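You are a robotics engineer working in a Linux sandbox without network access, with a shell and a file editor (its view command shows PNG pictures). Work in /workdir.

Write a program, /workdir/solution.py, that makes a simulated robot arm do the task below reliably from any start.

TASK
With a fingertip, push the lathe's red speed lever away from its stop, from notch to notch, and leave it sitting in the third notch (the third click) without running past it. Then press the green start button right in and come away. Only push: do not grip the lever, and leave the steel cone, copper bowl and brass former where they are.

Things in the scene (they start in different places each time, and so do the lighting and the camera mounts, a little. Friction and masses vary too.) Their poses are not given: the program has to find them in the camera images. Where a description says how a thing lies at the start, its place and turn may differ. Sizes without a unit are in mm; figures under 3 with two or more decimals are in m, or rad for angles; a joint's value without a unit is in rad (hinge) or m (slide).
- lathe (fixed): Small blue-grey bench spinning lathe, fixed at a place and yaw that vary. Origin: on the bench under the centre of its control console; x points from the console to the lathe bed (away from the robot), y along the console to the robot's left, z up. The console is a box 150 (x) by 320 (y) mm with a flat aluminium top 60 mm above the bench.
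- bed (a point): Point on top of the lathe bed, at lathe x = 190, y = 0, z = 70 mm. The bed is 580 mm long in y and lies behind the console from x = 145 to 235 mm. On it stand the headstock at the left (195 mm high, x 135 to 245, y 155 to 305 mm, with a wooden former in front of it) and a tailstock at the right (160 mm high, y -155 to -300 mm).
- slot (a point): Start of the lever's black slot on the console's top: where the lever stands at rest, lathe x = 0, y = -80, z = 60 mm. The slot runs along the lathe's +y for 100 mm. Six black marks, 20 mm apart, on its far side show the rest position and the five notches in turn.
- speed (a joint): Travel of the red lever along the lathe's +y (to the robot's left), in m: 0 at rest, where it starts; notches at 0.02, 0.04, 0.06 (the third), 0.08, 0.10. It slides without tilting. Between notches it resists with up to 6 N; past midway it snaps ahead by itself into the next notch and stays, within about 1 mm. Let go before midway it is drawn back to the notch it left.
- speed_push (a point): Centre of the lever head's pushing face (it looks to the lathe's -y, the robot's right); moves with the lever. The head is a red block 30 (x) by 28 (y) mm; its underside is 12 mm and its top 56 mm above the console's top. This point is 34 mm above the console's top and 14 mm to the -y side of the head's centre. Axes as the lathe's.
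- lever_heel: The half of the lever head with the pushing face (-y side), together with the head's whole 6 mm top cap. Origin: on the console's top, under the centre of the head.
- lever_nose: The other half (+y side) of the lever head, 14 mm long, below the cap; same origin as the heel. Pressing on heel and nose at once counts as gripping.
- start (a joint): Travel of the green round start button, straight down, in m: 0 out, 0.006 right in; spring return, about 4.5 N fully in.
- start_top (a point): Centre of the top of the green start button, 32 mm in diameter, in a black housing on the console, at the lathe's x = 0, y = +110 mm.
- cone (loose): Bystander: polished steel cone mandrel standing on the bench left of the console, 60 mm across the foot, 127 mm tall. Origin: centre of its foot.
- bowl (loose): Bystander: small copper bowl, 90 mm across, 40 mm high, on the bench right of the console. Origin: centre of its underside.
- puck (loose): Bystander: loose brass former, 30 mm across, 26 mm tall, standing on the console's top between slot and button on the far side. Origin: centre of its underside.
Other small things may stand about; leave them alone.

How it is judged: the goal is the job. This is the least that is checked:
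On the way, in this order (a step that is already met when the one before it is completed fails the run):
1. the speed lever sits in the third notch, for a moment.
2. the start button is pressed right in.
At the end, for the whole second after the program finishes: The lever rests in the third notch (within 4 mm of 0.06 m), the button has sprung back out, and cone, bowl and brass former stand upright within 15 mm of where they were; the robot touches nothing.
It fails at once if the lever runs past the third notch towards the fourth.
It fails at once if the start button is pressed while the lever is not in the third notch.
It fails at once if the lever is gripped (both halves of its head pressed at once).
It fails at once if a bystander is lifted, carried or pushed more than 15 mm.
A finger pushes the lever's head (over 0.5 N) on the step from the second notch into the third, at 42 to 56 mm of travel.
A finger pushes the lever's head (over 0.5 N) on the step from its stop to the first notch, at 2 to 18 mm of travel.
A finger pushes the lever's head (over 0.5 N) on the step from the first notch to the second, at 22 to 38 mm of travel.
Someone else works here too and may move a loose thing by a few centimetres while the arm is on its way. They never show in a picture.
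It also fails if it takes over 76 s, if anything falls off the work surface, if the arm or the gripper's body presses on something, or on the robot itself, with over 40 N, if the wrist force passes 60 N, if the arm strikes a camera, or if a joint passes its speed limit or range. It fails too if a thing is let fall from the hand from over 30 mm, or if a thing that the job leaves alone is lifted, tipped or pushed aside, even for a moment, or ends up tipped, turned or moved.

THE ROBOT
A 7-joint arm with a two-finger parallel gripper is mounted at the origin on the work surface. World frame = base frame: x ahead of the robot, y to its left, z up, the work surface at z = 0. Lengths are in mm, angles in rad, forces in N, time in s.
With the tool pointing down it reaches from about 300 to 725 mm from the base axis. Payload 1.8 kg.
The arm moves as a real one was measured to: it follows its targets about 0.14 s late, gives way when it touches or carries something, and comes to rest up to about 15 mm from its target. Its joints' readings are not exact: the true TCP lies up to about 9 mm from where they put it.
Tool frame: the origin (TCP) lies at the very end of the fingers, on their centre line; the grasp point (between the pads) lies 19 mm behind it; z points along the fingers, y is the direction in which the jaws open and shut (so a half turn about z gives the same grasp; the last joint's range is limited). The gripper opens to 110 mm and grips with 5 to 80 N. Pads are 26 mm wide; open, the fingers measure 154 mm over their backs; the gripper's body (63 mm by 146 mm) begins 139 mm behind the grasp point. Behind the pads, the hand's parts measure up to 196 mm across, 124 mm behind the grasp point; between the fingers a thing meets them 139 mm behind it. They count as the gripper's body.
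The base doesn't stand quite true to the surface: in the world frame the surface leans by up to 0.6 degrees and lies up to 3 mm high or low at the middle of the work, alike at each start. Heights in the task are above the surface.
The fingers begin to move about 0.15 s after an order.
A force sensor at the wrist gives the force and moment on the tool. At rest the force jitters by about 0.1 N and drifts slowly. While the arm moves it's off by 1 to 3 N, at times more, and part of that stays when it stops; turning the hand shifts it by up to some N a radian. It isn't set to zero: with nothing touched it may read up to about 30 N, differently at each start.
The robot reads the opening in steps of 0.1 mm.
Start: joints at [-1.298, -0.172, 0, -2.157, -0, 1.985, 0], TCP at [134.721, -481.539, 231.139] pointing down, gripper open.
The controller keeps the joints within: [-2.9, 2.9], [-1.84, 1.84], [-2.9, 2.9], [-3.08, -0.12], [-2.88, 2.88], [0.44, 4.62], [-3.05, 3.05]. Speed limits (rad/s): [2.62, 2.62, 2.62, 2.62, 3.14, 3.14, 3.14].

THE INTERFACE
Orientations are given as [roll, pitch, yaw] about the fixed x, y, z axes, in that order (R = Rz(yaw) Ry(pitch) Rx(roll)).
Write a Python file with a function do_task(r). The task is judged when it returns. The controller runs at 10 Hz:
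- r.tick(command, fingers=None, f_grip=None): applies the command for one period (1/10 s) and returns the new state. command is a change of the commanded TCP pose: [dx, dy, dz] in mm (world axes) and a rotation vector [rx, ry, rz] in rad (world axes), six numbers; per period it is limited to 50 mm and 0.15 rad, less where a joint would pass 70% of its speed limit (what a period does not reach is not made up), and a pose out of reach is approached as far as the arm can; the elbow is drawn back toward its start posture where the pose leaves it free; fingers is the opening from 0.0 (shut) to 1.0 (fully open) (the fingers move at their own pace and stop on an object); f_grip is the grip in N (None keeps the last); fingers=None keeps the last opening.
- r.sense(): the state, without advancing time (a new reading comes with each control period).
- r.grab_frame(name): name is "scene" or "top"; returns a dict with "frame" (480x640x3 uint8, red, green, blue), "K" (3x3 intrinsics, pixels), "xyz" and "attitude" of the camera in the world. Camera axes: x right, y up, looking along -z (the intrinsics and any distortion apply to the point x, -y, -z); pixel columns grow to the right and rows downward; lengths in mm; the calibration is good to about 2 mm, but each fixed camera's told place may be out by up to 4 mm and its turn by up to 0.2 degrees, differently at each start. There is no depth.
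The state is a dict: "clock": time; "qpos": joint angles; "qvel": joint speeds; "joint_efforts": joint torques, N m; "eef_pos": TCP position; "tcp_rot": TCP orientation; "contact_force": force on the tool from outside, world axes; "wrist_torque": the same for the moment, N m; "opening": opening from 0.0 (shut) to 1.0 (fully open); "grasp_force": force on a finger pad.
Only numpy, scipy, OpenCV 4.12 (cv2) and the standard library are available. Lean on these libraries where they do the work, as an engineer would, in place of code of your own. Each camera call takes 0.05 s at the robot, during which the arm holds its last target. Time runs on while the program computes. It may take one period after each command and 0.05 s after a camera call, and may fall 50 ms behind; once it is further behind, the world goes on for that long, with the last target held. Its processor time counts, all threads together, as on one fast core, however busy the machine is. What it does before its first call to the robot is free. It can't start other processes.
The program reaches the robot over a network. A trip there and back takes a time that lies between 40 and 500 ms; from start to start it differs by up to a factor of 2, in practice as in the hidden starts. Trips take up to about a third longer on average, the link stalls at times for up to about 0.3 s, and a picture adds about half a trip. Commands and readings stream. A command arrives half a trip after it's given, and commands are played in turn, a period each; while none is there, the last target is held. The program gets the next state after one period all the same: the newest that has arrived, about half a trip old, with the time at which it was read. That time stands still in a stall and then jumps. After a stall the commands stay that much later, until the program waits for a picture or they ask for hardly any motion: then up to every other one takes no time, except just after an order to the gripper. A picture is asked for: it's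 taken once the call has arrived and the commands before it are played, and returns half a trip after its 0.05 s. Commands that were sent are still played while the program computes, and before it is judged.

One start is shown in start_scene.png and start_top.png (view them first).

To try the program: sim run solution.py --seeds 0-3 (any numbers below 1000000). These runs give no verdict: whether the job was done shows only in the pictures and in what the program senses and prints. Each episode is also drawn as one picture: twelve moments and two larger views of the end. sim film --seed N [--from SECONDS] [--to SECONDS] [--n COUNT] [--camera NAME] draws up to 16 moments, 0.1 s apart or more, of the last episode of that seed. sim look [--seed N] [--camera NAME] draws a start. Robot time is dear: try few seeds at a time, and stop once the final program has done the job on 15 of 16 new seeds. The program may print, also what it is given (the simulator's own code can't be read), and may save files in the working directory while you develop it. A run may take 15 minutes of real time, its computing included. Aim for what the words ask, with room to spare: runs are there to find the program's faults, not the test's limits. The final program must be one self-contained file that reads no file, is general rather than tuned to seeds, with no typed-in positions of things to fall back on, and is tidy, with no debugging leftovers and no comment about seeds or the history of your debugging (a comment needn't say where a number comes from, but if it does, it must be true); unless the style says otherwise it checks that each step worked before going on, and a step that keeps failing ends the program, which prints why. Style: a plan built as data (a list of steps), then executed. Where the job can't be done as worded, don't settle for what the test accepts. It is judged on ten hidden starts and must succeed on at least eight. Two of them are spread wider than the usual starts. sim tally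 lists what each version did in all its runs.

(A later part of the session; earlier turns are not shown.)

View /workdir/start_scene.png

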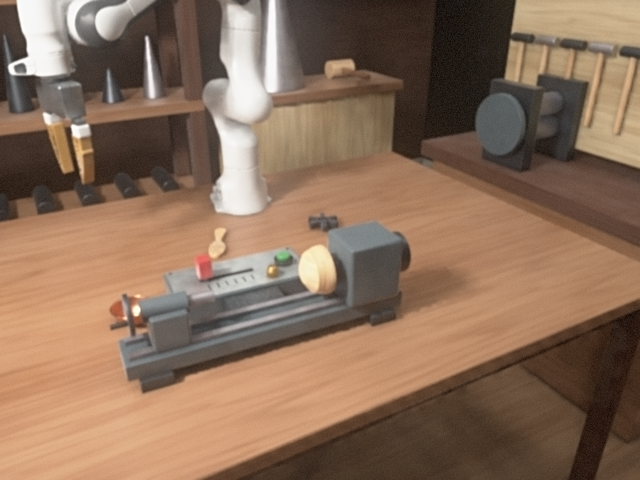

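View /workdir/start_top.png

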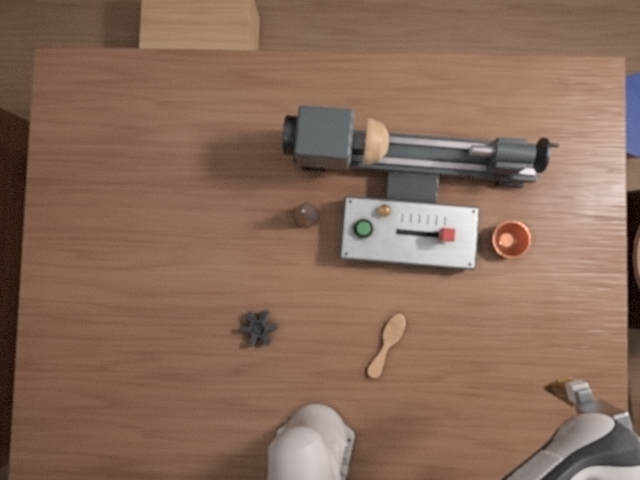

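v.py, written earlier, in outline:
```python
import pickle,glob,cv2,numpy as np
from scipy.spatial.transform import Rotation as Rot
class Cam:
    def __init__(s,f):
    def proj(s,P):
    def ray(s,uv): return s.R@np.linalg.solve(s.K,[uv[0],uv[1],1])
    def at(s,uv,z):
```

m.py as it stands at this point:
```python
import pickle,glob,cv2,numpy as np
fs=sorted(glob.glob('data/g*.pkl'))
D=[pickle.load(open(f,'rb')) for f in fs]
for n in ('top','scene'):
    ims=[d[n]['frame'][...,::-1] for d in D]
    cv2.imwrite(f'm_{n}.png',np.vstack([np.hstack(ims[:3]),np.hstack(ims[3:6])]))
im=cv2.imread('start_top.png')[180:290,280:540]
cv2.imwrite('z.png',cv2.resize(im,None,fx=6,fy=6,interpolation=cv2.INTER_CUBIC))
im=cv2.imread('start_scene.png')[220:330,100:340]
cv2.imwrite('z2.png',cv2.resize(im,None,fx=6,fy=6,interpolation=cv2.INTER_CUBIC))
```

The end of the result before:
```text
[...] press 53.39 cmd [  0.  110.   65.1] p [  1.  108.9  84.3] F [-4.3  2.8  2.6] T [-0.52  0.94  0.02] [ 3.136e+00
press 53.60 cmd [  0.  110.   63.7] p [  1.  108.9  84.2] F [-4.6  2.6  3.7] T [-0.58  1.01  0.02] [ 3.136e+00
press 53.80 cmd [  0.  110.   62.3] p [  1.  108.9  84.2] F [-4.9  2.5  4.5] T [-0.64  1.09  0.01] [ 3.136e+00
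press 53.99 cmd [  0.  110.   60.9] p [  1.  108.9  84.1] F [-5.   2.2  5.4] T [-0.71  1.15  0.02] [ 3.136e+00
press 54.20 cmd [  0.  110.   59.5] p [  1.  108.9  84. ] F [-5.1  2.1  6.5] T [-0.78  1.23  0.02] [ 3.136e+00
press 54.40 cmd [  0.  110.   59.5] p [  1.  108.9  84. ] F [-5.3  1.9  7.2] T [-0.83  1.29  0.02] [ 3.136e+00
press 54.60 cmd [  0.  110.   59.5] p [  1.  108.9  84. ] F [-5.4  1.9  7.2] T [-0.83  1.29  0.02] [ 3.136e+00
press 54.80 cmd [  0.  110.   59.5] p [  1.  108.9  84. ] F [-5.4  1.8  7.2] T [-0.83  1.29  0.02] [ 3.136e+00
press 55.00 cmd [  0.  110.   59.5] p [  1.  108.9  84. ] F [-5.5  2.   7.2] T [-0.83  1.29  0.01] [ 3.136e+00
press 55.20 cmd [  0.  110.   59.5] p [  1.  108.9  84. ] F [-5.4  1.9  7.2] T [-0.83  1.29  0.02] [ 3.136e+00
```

```bash
cd /workdir; cat > a2.py <<'E'
from v import *
d=pickle.load(open('data/e1_469.pkl','rb'));p=d['pics']['a'];c=Cam(p['top']);s=p['s']
R=Rot.from_euler('xyz',s['tcp_rot']).as_matrix()
S,Y=np.meshgrid(np.arange(-15,80,.25),np.arange(-45,45,.25),indexing='ij')
sg=np.sign(R[2,0])
P=s['eef_pos']+13*sg*R[:,0]-S[...,None]*R[:,2]+Y[...,None]*R[:,1]
uv=c.proj(P).astype(np.float32);im=cv2.remap(c.im,uv[...,0],uv[...,1],cv2.INTER_CUBIC).astype(float)
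m=(im[...,1]-im[...,2])>36
tip=np.where(m.sum(1)>2)[0][0];print('tip',S[tip,0])
for k in (1,3,5,10,15,20,25,30,35,40,50,56):
    r=np.where(m[tip+4*k])[0];print(k,(r[-1]-r[0]+1)/8)
E
python3 a2.py; for s in 10 11 12 13 14 15 16 17 18 19 20 21; do sim look --seed $s --camera top; done; ls pics
```

```text
tip 10.0
1 1.5
3 2.5
5 3.375
10 2.0
15 2.25
20 1.375
25 1.375
picture: /workdir/pics/look_2.png
picture: /workdir/pics/look_3.png
picture: /workdir/pics/look_4.png
picture: /workdir/pics/look_5.png
picture: /workdir/pics/look_6.png
picture: /workdir/pics/look_7.png
picture: /workdir/pics/look_8.png
picture: /workdir/pics/look_9.png
picture: /workdir/pics/look_10.png
picture: /workdir/pics/look_11.png
picture: /workdir/pics/look_12.png
picture: /workdir/pics/look_13.png
film_8_0.png
film_8_1.png
look_10.png
look_11.png
look_12.png
look_13.png
look_2.png
look_3.png
look_4.png
look_5.png
look_6.png
look_7.png
look_8.png
look_9.png
Traceback (most recent call last):
  File "/workdir/a2.py", line 11, in <module>
    r=np.where(m[tip+4*k])[0];print(k,(r[-1]-r[0]+1)/8)
                                       ~^^^^
IndexError: index -1 is out of bounds for axis 0 with size 0
```

```bash
cd /workdir; cat >> a2.py <<'E'
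E
sed -i 's/^m=.*/print(im[0,0],im[300,180],im[70,180]);m=(im[...,1]-im[...,2])>30;cv2.imwrite("z2.png",cv2.resize(np.hstack([im[...,::-1],np.dstack([m*255.]*3)]),None,fx=2,fy=2))/; s/>2)\[0\]\[0\]/>4)[0][0]/' a2.py; python3 a2.py
python3 - <<'E'
import cv2,numpy as np
ims=[cv2.imread(f'/workdir/pics/look_{i}.png') for i in range(2,14)];print(ims[0].shape)
cv2.imwrite('/workdir/z.png',cv2.resize(np.vstack([np.hstack(ims[i:i+4]) for i in (0,4,8)]),None,fx=.75,fy=.75,interpolation=cv2.INTER_AREA))
E
```

View /workdir/z.png

View /workdir/z2.png

```text
[115.  89.  71.] [135. 103.  69.] [109.  84.  64.]
tip 8.0
1 2.375
3 4.0
5 4.875
10 7.75
15 10.625
20 13.25
25 15.5
30 18.0
35 20.25
40 22.625
50 26.0
56 28.0
(480, 640, 3)
[ WARN:0@0.196] global loadsave.cpp:1063 imwrite_ Unsupported depth image for selected encoder is fallbacked to CV_8U.
```

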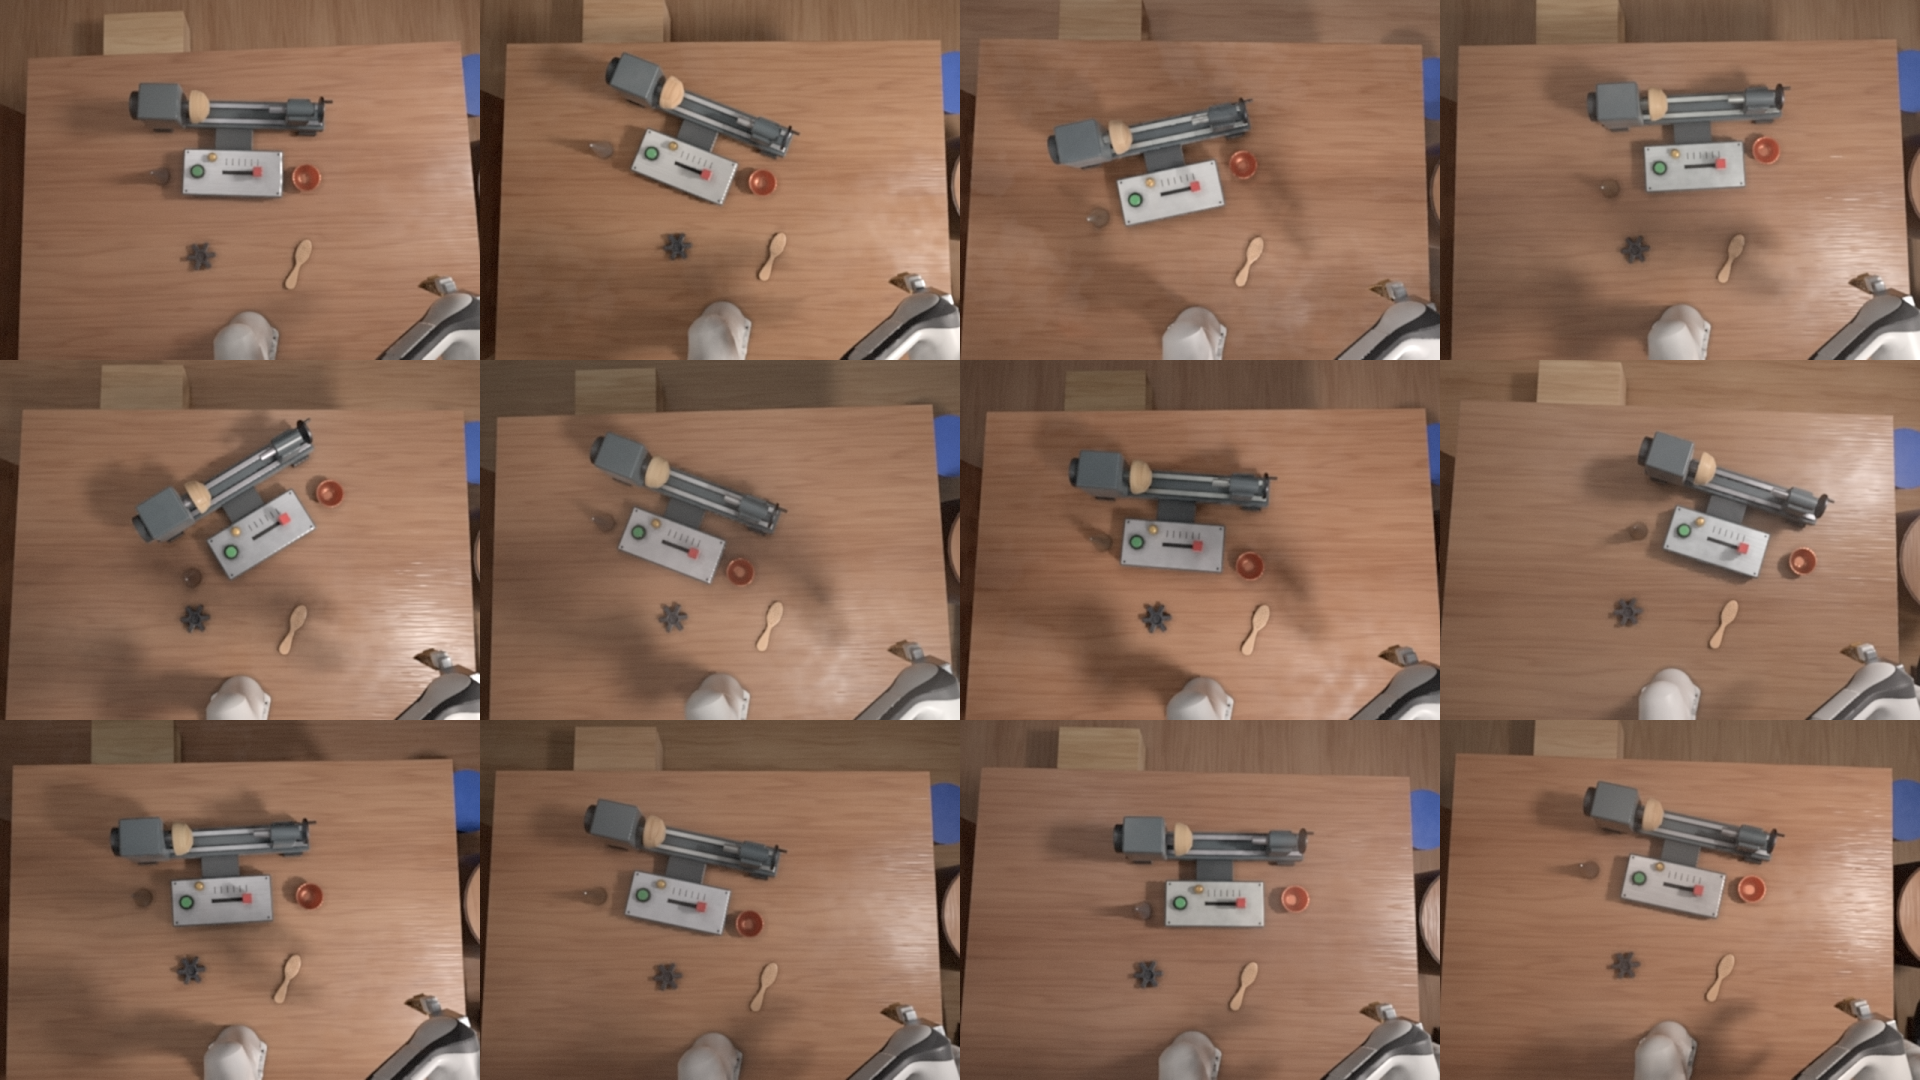

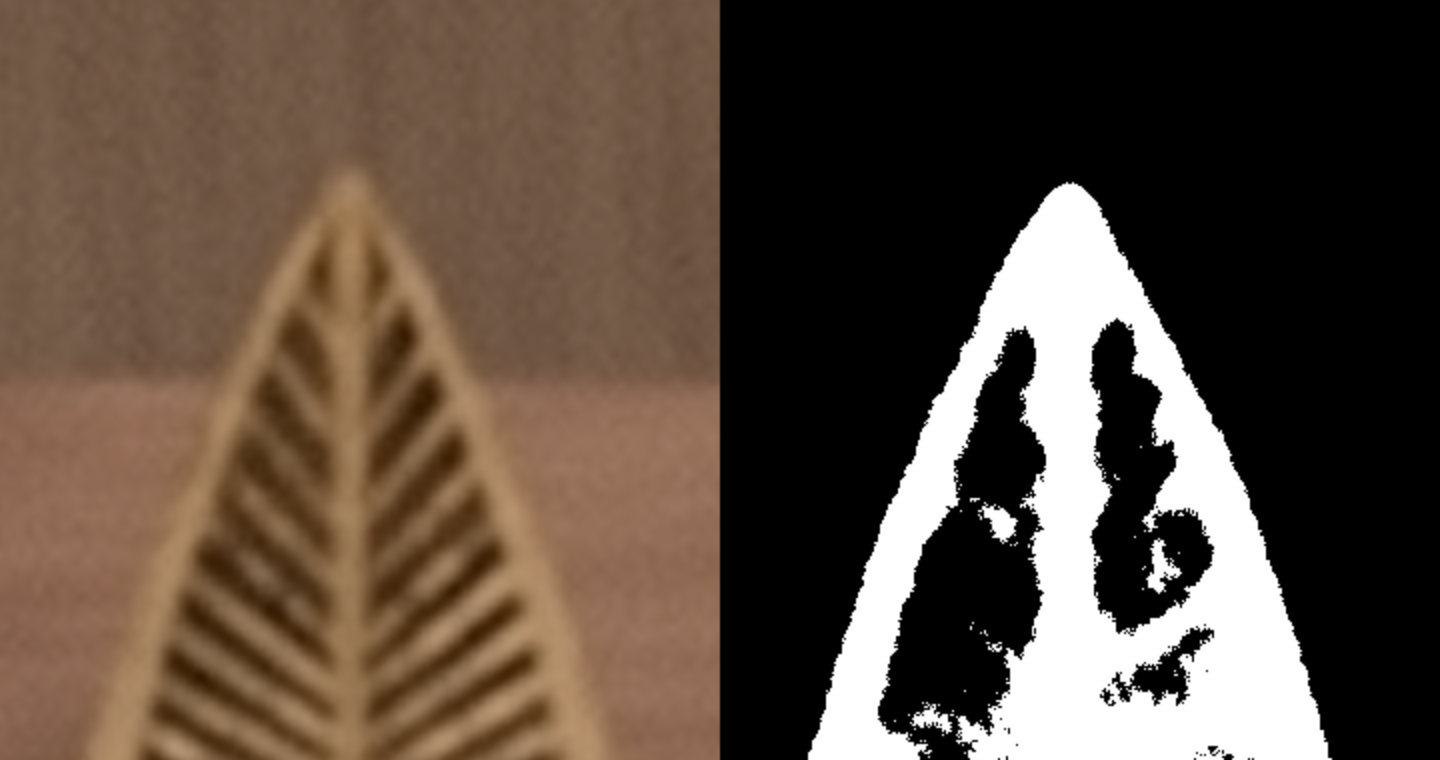

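```bash
cd /workdir; cat > solution.py <<'E'
"""Push the lathe's speed lever into its third notch, then press the start button.

The top camera finds the console. Touching the console's top and the lever's head then
corrects that estimate for the errors of camera and arm. The shut fingers form a chisel:
its slanted back pushes the lever and its edge presses the button. The arm is soft and
springs forward at each click, so clicks are counted from the fingertip's measured
travel, and a camera confirms the notch before the button is pressed.

Units: mm, N, s, rad. Places are in the lathe's frame unless they are called world.
"""
from collections import namedtuple
from itertools import product

import cv2
import numpy as np
from scipy.spatial.transform import Rotation

X, Y, Z = np.eye(3)
PERIOD = 0.1

# The lathe
CONSOLE_TOP = 60.0
LEVER_REST_Y = -80.0
LEVER_HALF_LENGTH = 14.0
LEVER_TOP = CONSOLE_TOP + 56.0
LEVER_MIDDLE = CONSOLE_TOP + 34.0
NOTCH_PITCH = 20.0
NOTCH_TOLERANCE = 4.0
GOAL_NOTCH = 3
BUTTON_Y = 110.0
BUTTON_TOP = CONSOLE_TOP + 22.0
BUTTON_STROKE = 6.0

# The shut fingers: half their thickness at the tip, and its growth per mm behind the tip
TIP_HALF_THICKNESS = 2.5
TIP_TAPER = 0.5

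# Places of the fingertip
TRAVEL_HEIGHT = 235.0               # clears the whole lathe
HOVER_HEIGHT = LEVER_TOP + 45.0     # clears everything on the console
PUSH_HEIGHT = LEVER_TOP - 24.0
BARE_SPOT = (-40.0, -135.0)         # on the console's top, clear of the lever
LEVER_RUN_UP = 36.0                 # from the fingers' centre line to the pushing face

# Contact
TOUCH_FORCE = 4.0                   # well above the sensor's error, too weak for a click
LEVER_GIVE = 2.0                    # lever and finger yield this much to TOUCH_FORCE
JAM_FORCE = 20.0
PRESS_FORCE = 9.0                   # twice the button's spring


class StepFailed(Exception):
    """A step did not work; its stage may be tried again."""


class JobFailed(Exception):
    """Trying again cannot help."""


def require(condition, complaint):
    if not condition:
        raise StepFailed(complaint)


# ---------------------------------------------------------------- seeing

class View:
    """A picture and the pinhole model of the camera that took it."""

    def __init__(self, shot):
        self.rgb = shot["frame"].astype(np.float32)
        self.K = np.asarray(shot["K"])
        self.origin = np.asarray(shot["xyz"])
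        self.axes = Rotation.from_euler("xyz", shot["attitude"]).as_matrix() * [1, -1, -1]

    def project(self, world):
        scaled = (world - self.origin) @ self.axes @ self.K.T
        return scaled[..., :2] / scaled[..., 2:]

    def patch(self, image, world, size):
        return cv2.getRectSubPix(image, (size, size), tuple(self.project(world)))

    def redness(self):
        """High on the lever, low on orange things such as wood, copper and the fingers."""
        red, green, blue = cv2.split(self.rgb)
        excess = red - green - 3 * np.maximum(green - blue, 0)
        return np.maximum(excess, 0) / (red + green + blue + 30)

    def greenness(self):
        red, green, blue = cv2.split(self.rgb)
        return (green - np.maximum(red, blue)) / (red + green + blue + 30)

    def blobs(self, mask, height):
        """World centres of the mask's knob-sized blobs, taken to lie at the given height."""
        _, _, stats, centres = cv2.connectedComponentsWithStats(mask.astype(np.uint8))
        pixel_area = ((self.origin[2] - height) / self.K[0, 0]) ** 2
        areas = stats[:, cv2.CC_STAT_AREA] * pixel_area
        rays = [self.axes @ np.linalg.solve(self.K, [u, v, 1])
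                for u, v in centres[(areas > 300) & (areas < 2500)]]
        return [self.origin + ray * (height - self.origin[2]) / ray[2] for ray in rays]


class Frame:
    """The lathe's frame, placed in the world."""

    def __init__(self, origin, yaw):
        self.origin, self.yaw = np.array(origin, float), yaw
        self.axes = Rotation.from_euler("z", yaw).as_matrix()

    def to_world(self, place):
        return self.origin + np.asarray(place) @ self.axes.T

    def from_world(self, world):
        return (world - self.origin) @ self.axes


def slot_contrast(view, lathe):
    """How much darker the slot is than the plate beside it, from 0 to 1."""
    grey = view.rgb.mean(axis=2)

    def brightness(x):
        return np.mean([view.patch(grey, lathe.to_world([x, y, CONSOLE_TOP]), 1)
                        for y in range(-40, 20, 5)])

    return 1 - brightness(0) / max(min(brightness(-16), brightness(16)), 1)


def locate_lathe(view):
    """The frame given by a green and a red blob with the black slot between them."""
    buttons = view.blobs(view.greenness() > 0.04, BUTTON_TOP)
    levers = view.blobs(view.redness() > 0.12, LEVER_TOP - 8)   # mostly top, some side
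    candidates = []
    for button, lever in product(buttons, levers):
        dx, dy, _ = button - lever
        if abs(np.hypot(dx, dy) - (BUTTON_Y - LEVER_REST_Y)) < 10:
            lathe = Frame((button + lever) / 2 * [1, 1, 0], np.arctan2(-dx, dy))
            lathe.origin = lathe.to_world(-Y * (BUTTON_Y + LEVER_REST_Y) / 2)
            candidates.append((slot_contrast(view, lathe), lathe))
    require(candidates, "no green button and red lever the right distance apart")
    contrast, lathe = max(candidates, key=lambda candidate: candidate[0])
    require(contrast > 0.25, "no slot between the button and the lever")
    return lathe


def match_lever(at_rest, view, lathe):
    """Slide the resting lever's image along the slot; return best likeness and travel."""
    def head(picture, redness, travel):
        centre = lathe.to_world([0, LEVER_REST_Y + travel, LEVER_MIDDLE])
        return picture.patch(redness, centre, 35)

    template, redness = head(at_rest, at_rest.redness(), 0), view.redness()
    return max((cv2.matchTemplate(head(view, redness, travel), template,
                                  cv2.TM_CCOEFF_NORMED).item(), travel)
               for travel in np.arange(-10, 110, 0.5))


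# ---------------------------------------------------------------- moving

class Arm:
    """Streams world-frame motion with the fingers shut and keeps track of the target."""

    def __init__(self, robot):
        self.robot = robot
        self.state = robot.sense()
        self.fresh = True
        self.target = self.position.copy()
        self.attitude = Rotation.from_euler("xyz", self.state["tcp_rot"])
        self.force_zero = np.array(self.state["contact_force"])

    @property
    def position(self):
        return np.asarray(self.state["eef_pos"])

    @property
    def force(self):
        return self.state["contact_force"] - self.force_zero

    def tick(self, shift=(0, 0, 0), turn=(0, 0, 0)):
        previous = self.state["clock"]
        self.state = self.robot.tick([*shift, *turn], fingers=0.0, f_grip=40.0)
        self.fresh = self.state["clock"] > previous
        self.target += shift
        self.attitude = Rotation.from_rotvec(turn) * self.attitude

    def glide(self, target, speed, attitude=None):
        """Take the target along a straight line, easing in and out."""
        shift = target - self.target
        turn = np.zeros(3) if attitude is None else (attitude * self.attitude.inv()).as_rotvec()
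        duration = 1.5 * max(np.linalg.norm(shift) / speed, np.linalg.norm(turn) / 0.8, 0.3)
        phase = np.linspace(0, 1, int(np.ceil(duration / PERIOD)) + 1)
        for share in np.diff(3 * phase ** 2 - 2 * phase ** 3):
            self.tick(shift * share, turn * share)

    def settle(self):
        """Wait out the link's delay and until the arm rests; return the mean raw force."""
        states = []
        for waited in range(40):
            self.tick()
            if self.fresh and waited >= 4:
                states = states[-3:] + [self.state]
                spread = np.ptp([state["eef_pos"] for state in states], axis=0)
                if len(states) == 4 and spread.max() < 0.4:
                    return np.mean([state["contact_force"] for state in states], axis=0)
        raise StepFailed("the arm does not come to rest")

    def creep(self, direction, speed, done, reach, line=None):
        """Advance until done() holds; False if the target runs out of reach first.

        Until it feels a load, the fingertip is steered onto the line through the point
        `line`. The target stands still whenever the link brings no new reading.
        """
        start = self.target.copy()
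        while not done():
            require(np.linalg.norm(self.force) < JAM_FORCE, "the fingertip is blocked")
            if (self.target - start) @ direction > reach:
                return False
            shift = direction * speed * PERIOD
            if line is not None and np.linalg.norm(self.force) < 1.5:
                error = line - self.position
                shift += np.clip(0.05 * (error - direction * (error @ direction)), -0.5, 0.5)
            self.tick(shift * self.fresh)
        return True


# ---------------------------------------------------------------- the steps

class Job:
    """What is known about the lathe, and the steps that the plan is made of."""

    def __init__(self, robot):
        self.robot = robot
        self.arm = Arm(robot)
        self.first_views = {}
        self.seen = None        # the lathe's frame according to the top camera
        self.felt = None        # the same according to the arm, corrected by touch
        self.notch = 0

    @property
    def tip(self):
        return self.felt.from_world(self.arm.position)

    def resistance(self, direction):
        return -self.arm.force @ self.felt.axes @ direction

    def travel_at_tip(self):
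        """The lever's travel if the fingers' back is against its head."""
        _, y, z = self.tip
        back = y + TIP_HALF_THICKNESS + TIP_TAPER * (LEVER_TOP - z)
        return back + LEVER_HALF_LENGTH - LEVER_REST_Y

    def creep(self, direction, speed, done, reach, line=None):
        line = None if line is None else self.felt.to_world(line)
        return self.arm.creep(self.felt.axes @ direction, speed, done, reach, line)

    def move_to(self, x, y, z, speed=150.0):
        down = Rotation.from_euler("xyz", [np.pi, 0, self.felt.yaw])
        self.arm.glide(self.felt.to_world([x, y, z]), speed, down)

    def stop_at(self, x, y, z, speed=150.0):
        """Move, check the arrival, and zero the force sensor there."""
        self.move_to(x, y, z, speed)
        force = self.arm.settle()
        for _ in range(2):
            miss = np.array([x, y, z]) - self.tip
            if np.linalg.norm(miss) < 10:
                break
            require(np.linalg.norm(force - self.arm.force_zero) < 12, "something is in the way")
            self.arm.glide(self.arm.target + self.felt.axes @ miss * 0.7, 50.0)
            force = self.arm.settle()
        miss = np.linalg.norm([x, y, z] - self.tip)
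        require(miss < 12, f"the fingertip stopped {miss:.0f} mm from its goal")
        require(self.arm.state["opening"] < 0.05, "the fingers are not shut")
        self.arm.force_zero = force

    def rise(self, height):
        x, y, _ = self.tip
        self.move_to(x, y, height)

    def find_lathe(self):
        self.first_views = {name: View(self.robot.grab_frame(name)) for name in ("top", "scene")}
        self.seen = locate_lathe(self.first_views["top"])
        self.felt = Frame(self.seen.origin, self.seen.yaw)
        x, y, _ = self.seen.origin
        return f"lathe at ({x:.0f}, {y:.0f}) mm, yaw {np.degrees(self.seen.yaw):.1f} degrees"

    def touch_console(self):
        require(self.creep(-Z, 9.0, lambda: self.resistance(-Z) > TOUCH_FORCE, reach=60,
                           line=[*BARE_SPOT, 0]), "the console's top was not felt")
        error = self.tip[2] - CONSOLE_TOP
        require(abs(error) < 18, f"touched something {error:+.0f} mm from the console's top")
        self.felt.origin += error * Z
        return f"console felt {error:+.1f} mm from where it was expected"

    def line_up(self, z):
        y = LEVER_REST_Y + self.notch * NOTCH_PITCH - LEVER_HALF_LENGTH - LEVER_RUN_UP
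        if self.tip[2] > LEVER_TOP:
            self.move_to(0, y, HOVER_HEIGHT)
        self.stop_at(0, y, z, speed=80.0)

    def touch_lever(self):
        def error():
            return self.travel_at_tip() - LEVER_GIVE - self.notch * NOTCH_PITCH

        self.creep(Y, 8.0, lambda: self.resistance(Y) > TOUCH_FORCE or error() > 20, reach=80,
                   line=[0, 0, PUSH_HEIGHT])
        offset = error()
        require(self.resistance(Y) > TOUCH_FORCE and abs(offset) < 20,
                "the lever was not felt where it should be")
        self.felt.origin = self.felt.to_world(offset * Y)
        return f"lever felt {offset:+.1f} mm from where it was expected"

    def click(self, notch, speed):
        """Push until the lever is past the midway point before this notch, and let it land."""
        if self.notch >= notch:
            return None
        goal = notch * NOTCH_PITCH
        require(self.creep(Y, speed, lambda: self.travel_at_tip() > goal - 8, reach=45),
                f"the lever does not move on to notch {notch}")
        require(self.creep(Y, 1.0, lambda: self.travel_at_tip() > goal - 3, reach=4),
                f"the lever does not drop into notch {notch}")
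        self.notch = notch
        return f"click {notch} at {self.travel_at_tip():.1f} mm of travel"

    def let_go(self):
        """Unload the arm and back away from the lever."""
        lead = (self.felt.from_world(self.arm.target) - self.tip)[1]
        self.arm.glide(self.arm.target - self.felt.axes @ Y * (lead + 15), 100.0)

    def read_lever(self):
        """Find the lever's notch with the first camera that has a clear view of it."""
        for name, at_rest in self.first_views.items():
            likeness, travel = match_lever(at_rest, View(self.robot.grab_frame(name)), self.seen)
            notch = round(travel / NOTCH_PITCH)
            if likeness > 0.85 and abs(travel - notch * NOTCH_PITCH) <= NOTCH_TOLERANCE:
                if notch > GOAL_NOTCH:
                    raise JobFailed(f"the lever has run on to notch {notch}")
                self.notch = notch
                return f"{name} camera sees the lever at {travel:.1f} mm (likeness {likeness:.2f})"
        raise StepFailed("neither camera sees the lever in a notch")

    def confirm_notch(self):
        report = self.read_lever()
        require(self.notch == GOAL_NOTCH, report)
        return report

    def press_button(self):
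        """Press to a hard stop, and check that the button's soft stroke came before it."""
        unloaded = [self.tip[2]]

        def bottomed():
            if self.resistance(-Z) < 1.5:
                unloaded.append(self.tip[2])
            return self.resistance(-Z) > PRESS_FORCE

        require(self.creep(-Z, 8.0, bottomed, reach=65, line=[0, BUTTON_Y, 0]),
                "the button was not felt")
        self.arm.settle()
        stroke = unloaded[-1] - self.tip[2]
        require(stroke > BUTTON_STROKE - 1.5, f"the button gave only {stroke:.1f} mm")
        return f"button gave {stroke:.1f} mm to {self.resistance(-Z):.1f} N"

    def confirm_clear(self):
        force = np.linalg.norm(self.arm.settle() - self.arm.force_zero)
        require(self.tip[2] > HOVER_HEIGHT and force < 6, "the hand has not come clear")


# ---------------------------------------------------------------- the plan

# A step is a method of Job followed by its arguments. If one fails, the stage's
# recovery steps are run and the stage starts over.
Stage = namedtuple("Stage", "name steps recovery")
TRIES = 3

PLAN = [
    Stage("find the lathe",
          steps=[(Job.find_lathe,)],
          recovery=[]),
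    Stage("feel the console's height",
          steps=[(Job.move_to, *BARE_SPOT, TRAVEL_HEIGHT, 300.0),
                 (Job.stop_at, *BARE_SPOT, CONSOLE_TOP + 28),
                 (Job.touch_console,),
                 (Job.rise, PUSH_HEIGHT)],
          recovery=[(Job.rise, TRAVEL_HEIGHT)]),
    Stage("set the lever",
          steps=[(Job.line_up, PUSH_HEIGHT),
                 (Job.touch_lever,),
                 (Job.click, 1, 6.0),
                 (Job.click, 2, 6.0),
                 (Job.click, 3, 3.5),
                 (Job.let_go,),
                 (Job.rise, HOVER_HEIGHT),
                 (Job.stop_at, 0, BUTTON_Y, HOVER_HEIGHT),
                 (Job.confirm_notch,)],
          recovery=[(Job.let_go,),
                    (Job.rise, HOVER_HEIGHT),
                    (Job.stop_at, 0, BUTTON_Y, TRAVEL_HEIGHT),
                    (Job.read_lever,)]),
    Stage("press the start button",
          steps=[(Job.stop_at, 0, BUTTON_Y, BUTTON_TOP + 20),
                 (Job.press_button,)],
          recovery=[(Job.rise, HOVER_HEIGHT)]),
    Stage("come away",
          steps=[(Job.rise, TRAVEL_HEIGHT),
                 (Job.confirm_clear,),
                 (Job.confirm_notch,)],
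          recovery=[]),
]


def run_steps(job, steps):
    for action, *arguments in steps:
        report = action(job, *arguments)
        if report:
            print(f"{job.arm.state['clock']:5.1f} s  {report}")


def run_stage(job, stage):
    for _ in range(TRIES):
        try:
            return run_steps(job, stage.steps)
        except StepFailed as failure:
            print(f"could not {stage.name}: {failure}")
            run_steps(job, stage.recovery)
    raise JobFailed(f"could not {stage.name} in {TRIES} tries")


def do_task(r):
    job = Job(r)
    try:
        for stage in PLAN:
            run_stage(job, stage)
    except (StepFailed, JobFailed) as failure:
        print(f"giving up: {failure}")
    else:
        print("done: lever in the third notch, start button pressed, hand clear")
E
cat > t1.py <<'E'
import solution as S, pickle,glob,cv2,numpy as np,time
for f in sorted(glob.glob('data/g*.pkl')):
    d=pickle.load(open(f,'rb'));t=time.time();v=S.View(d['top']);L=S.locate_lathe(v);print(L.origin.round(1),np.degrees(L.yaw).round(1),S.slot_contrast(v,L),S.match_lever(v,S.View(d['top2']),L),time.time()-t)
for f in sorted(glob.glob('data/e1*')):
    d=pickle.load(open(f,'rb'));P=d['pics'];L=S.locate_lathe(S.View(P['0']['top']))
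    for k in P: print(k,[np.round(S.match_lever(S.View(P['0'][n]),S.View(P[k][n]),L),2) for n in ('top','scene')])
ims=[]
for i in range(2,14):
    sh=dict(d['pics']['0']['top']);sh['frame']=cv2.imread(f'pics/look_{i}.png')[...,::-1];v=S.View(sh)
    r=v.redness();g=v.greenness();L=S.locate_lathe(v)
    print(i,len(v.blobs(g>.04,80)),len(v.blobs(r>.12,108)),v.patch(r,L.to_world([0,-80,110]),5).mean(),v.patch(g,L.to_world([0,110,82]),5).mean(),S.slot_contrast(v,L))
    ims.append(np.dstack([r*0,g*1500,r*900]).clip(0,255).astype(np.uint8)[100:380,100:580])
for f in sorted(glob.glob('data/g*.pkl'))[:4]:
    v=S.View(pickle.load(open(f,'rb'))['scene']);r=v.redness();ims.append(np.dstack([r*0,r*0,r*900]).clip(0,255).astype(np.uint8)[100:380,100:580])
cv2.imwrite('z.png',np.vstack([np.hstack(ims[i:i+4]) for i in (0,4,8,12)]))
E
python3 t1.py
```

View /workdir/z.png

```text
[469.5 158.6   0. ] 14.6 0.7417618 (0.9992066025733948, np.float64(0.0)) 0.07912874221801758
[438.6 -69.6   0. ] -20.8 0.7111559 (0.9986068606376648, np.float64(0.0)) 0.07529067993164062
[ 544.2 -115.8    0. ] -46.9 0.6840898 (0.9990127682685852, np.float64(0.0)) 0.07043051719665527
[ 445.8 -185.7    0. ] 12.0 0.71893334 (0.9985423684120178, np.float64(0.0)) 0.07615113258361816
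[529.4 -53.8   0. ] -22.0 0.7326379 (0.9981601238250732, np.float64(0.0)) 0.06560802459716797
[451.1  86.1   0. ] -17.0 0.74275887 (0.9986196756362915, np.float64(0.0)) 0.07528924942016602
0 [array([1., 0.]), array([1., 0.])]
a [array([0.99, 1.  ]), array([1., 0.])]
b [array([1., 0.]), array([1., 0.])]
c [array([  0.35, 109.5 ]), array([0.95, 2.5 ])]
d [array([  0.45, 109.5 ]), array([0.88, 5.5 ])]
e [array([0.28, 5.5 ]), array([ 0.72, 69.  ])]
f [array([ 0.99, 61.  ]), array([ 0.99, 61.  ])]
g [array([ 0.99, 61.  ]), array([ 0.99, 61.  ])]
h [array([ 0.99, 61.  ]), array([ 0.99, 61.  ])]
0 [array([1., 0.]), array([1., 0.])]
a [array([ 0.09, -7.  ]), array([ 1. , -0.5])]
b [array([1., 0.]), array([ 1. , -0.5])]
c [array([ 0.51, -0.5 ]), array([ 1. , -0.5])]
d [array([0.38, 5.5 ]), array([ 1., -1.])]
e [array([ 0.42, 54.5 ]), array([ 0.99, 44.  ])]
f [array([ 0.99, 41.  ]), array([ 0.99, 40.5 ])]
g [array([ 0.99, 41.  ]), array([ 0.99, 40.5 ])]
h [array([ 0.99, 41.  ]), array([ 0.99, 40.5 ])]
2 1 1 0.20758665 0.09611559 0.6574452
3 1 1 0.22454166 0.10883637 0.7483232
4 1 1 0.24100347 0.118518 0.7045752
5 1 1 0.23070249 0.10874932 0.5983499
6 1 1 0.24387585 0.12578039 0.6374573
7 1 1 0.20313652 0.10235081 0.61652046
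8 1 1 0.25410798 0.115773275 0.73729897
9 1 1 0.21793173 0.10783928 0.57979524
10 1 1 0.236229 0.12144485 0.68736136
11 1 1 0.21417889 0.10135137 0.63235545
12 1 1 0.22637041 0.1141529 0.78351396
13 1 1 0.19080849 0.08386473 0.6045217
```

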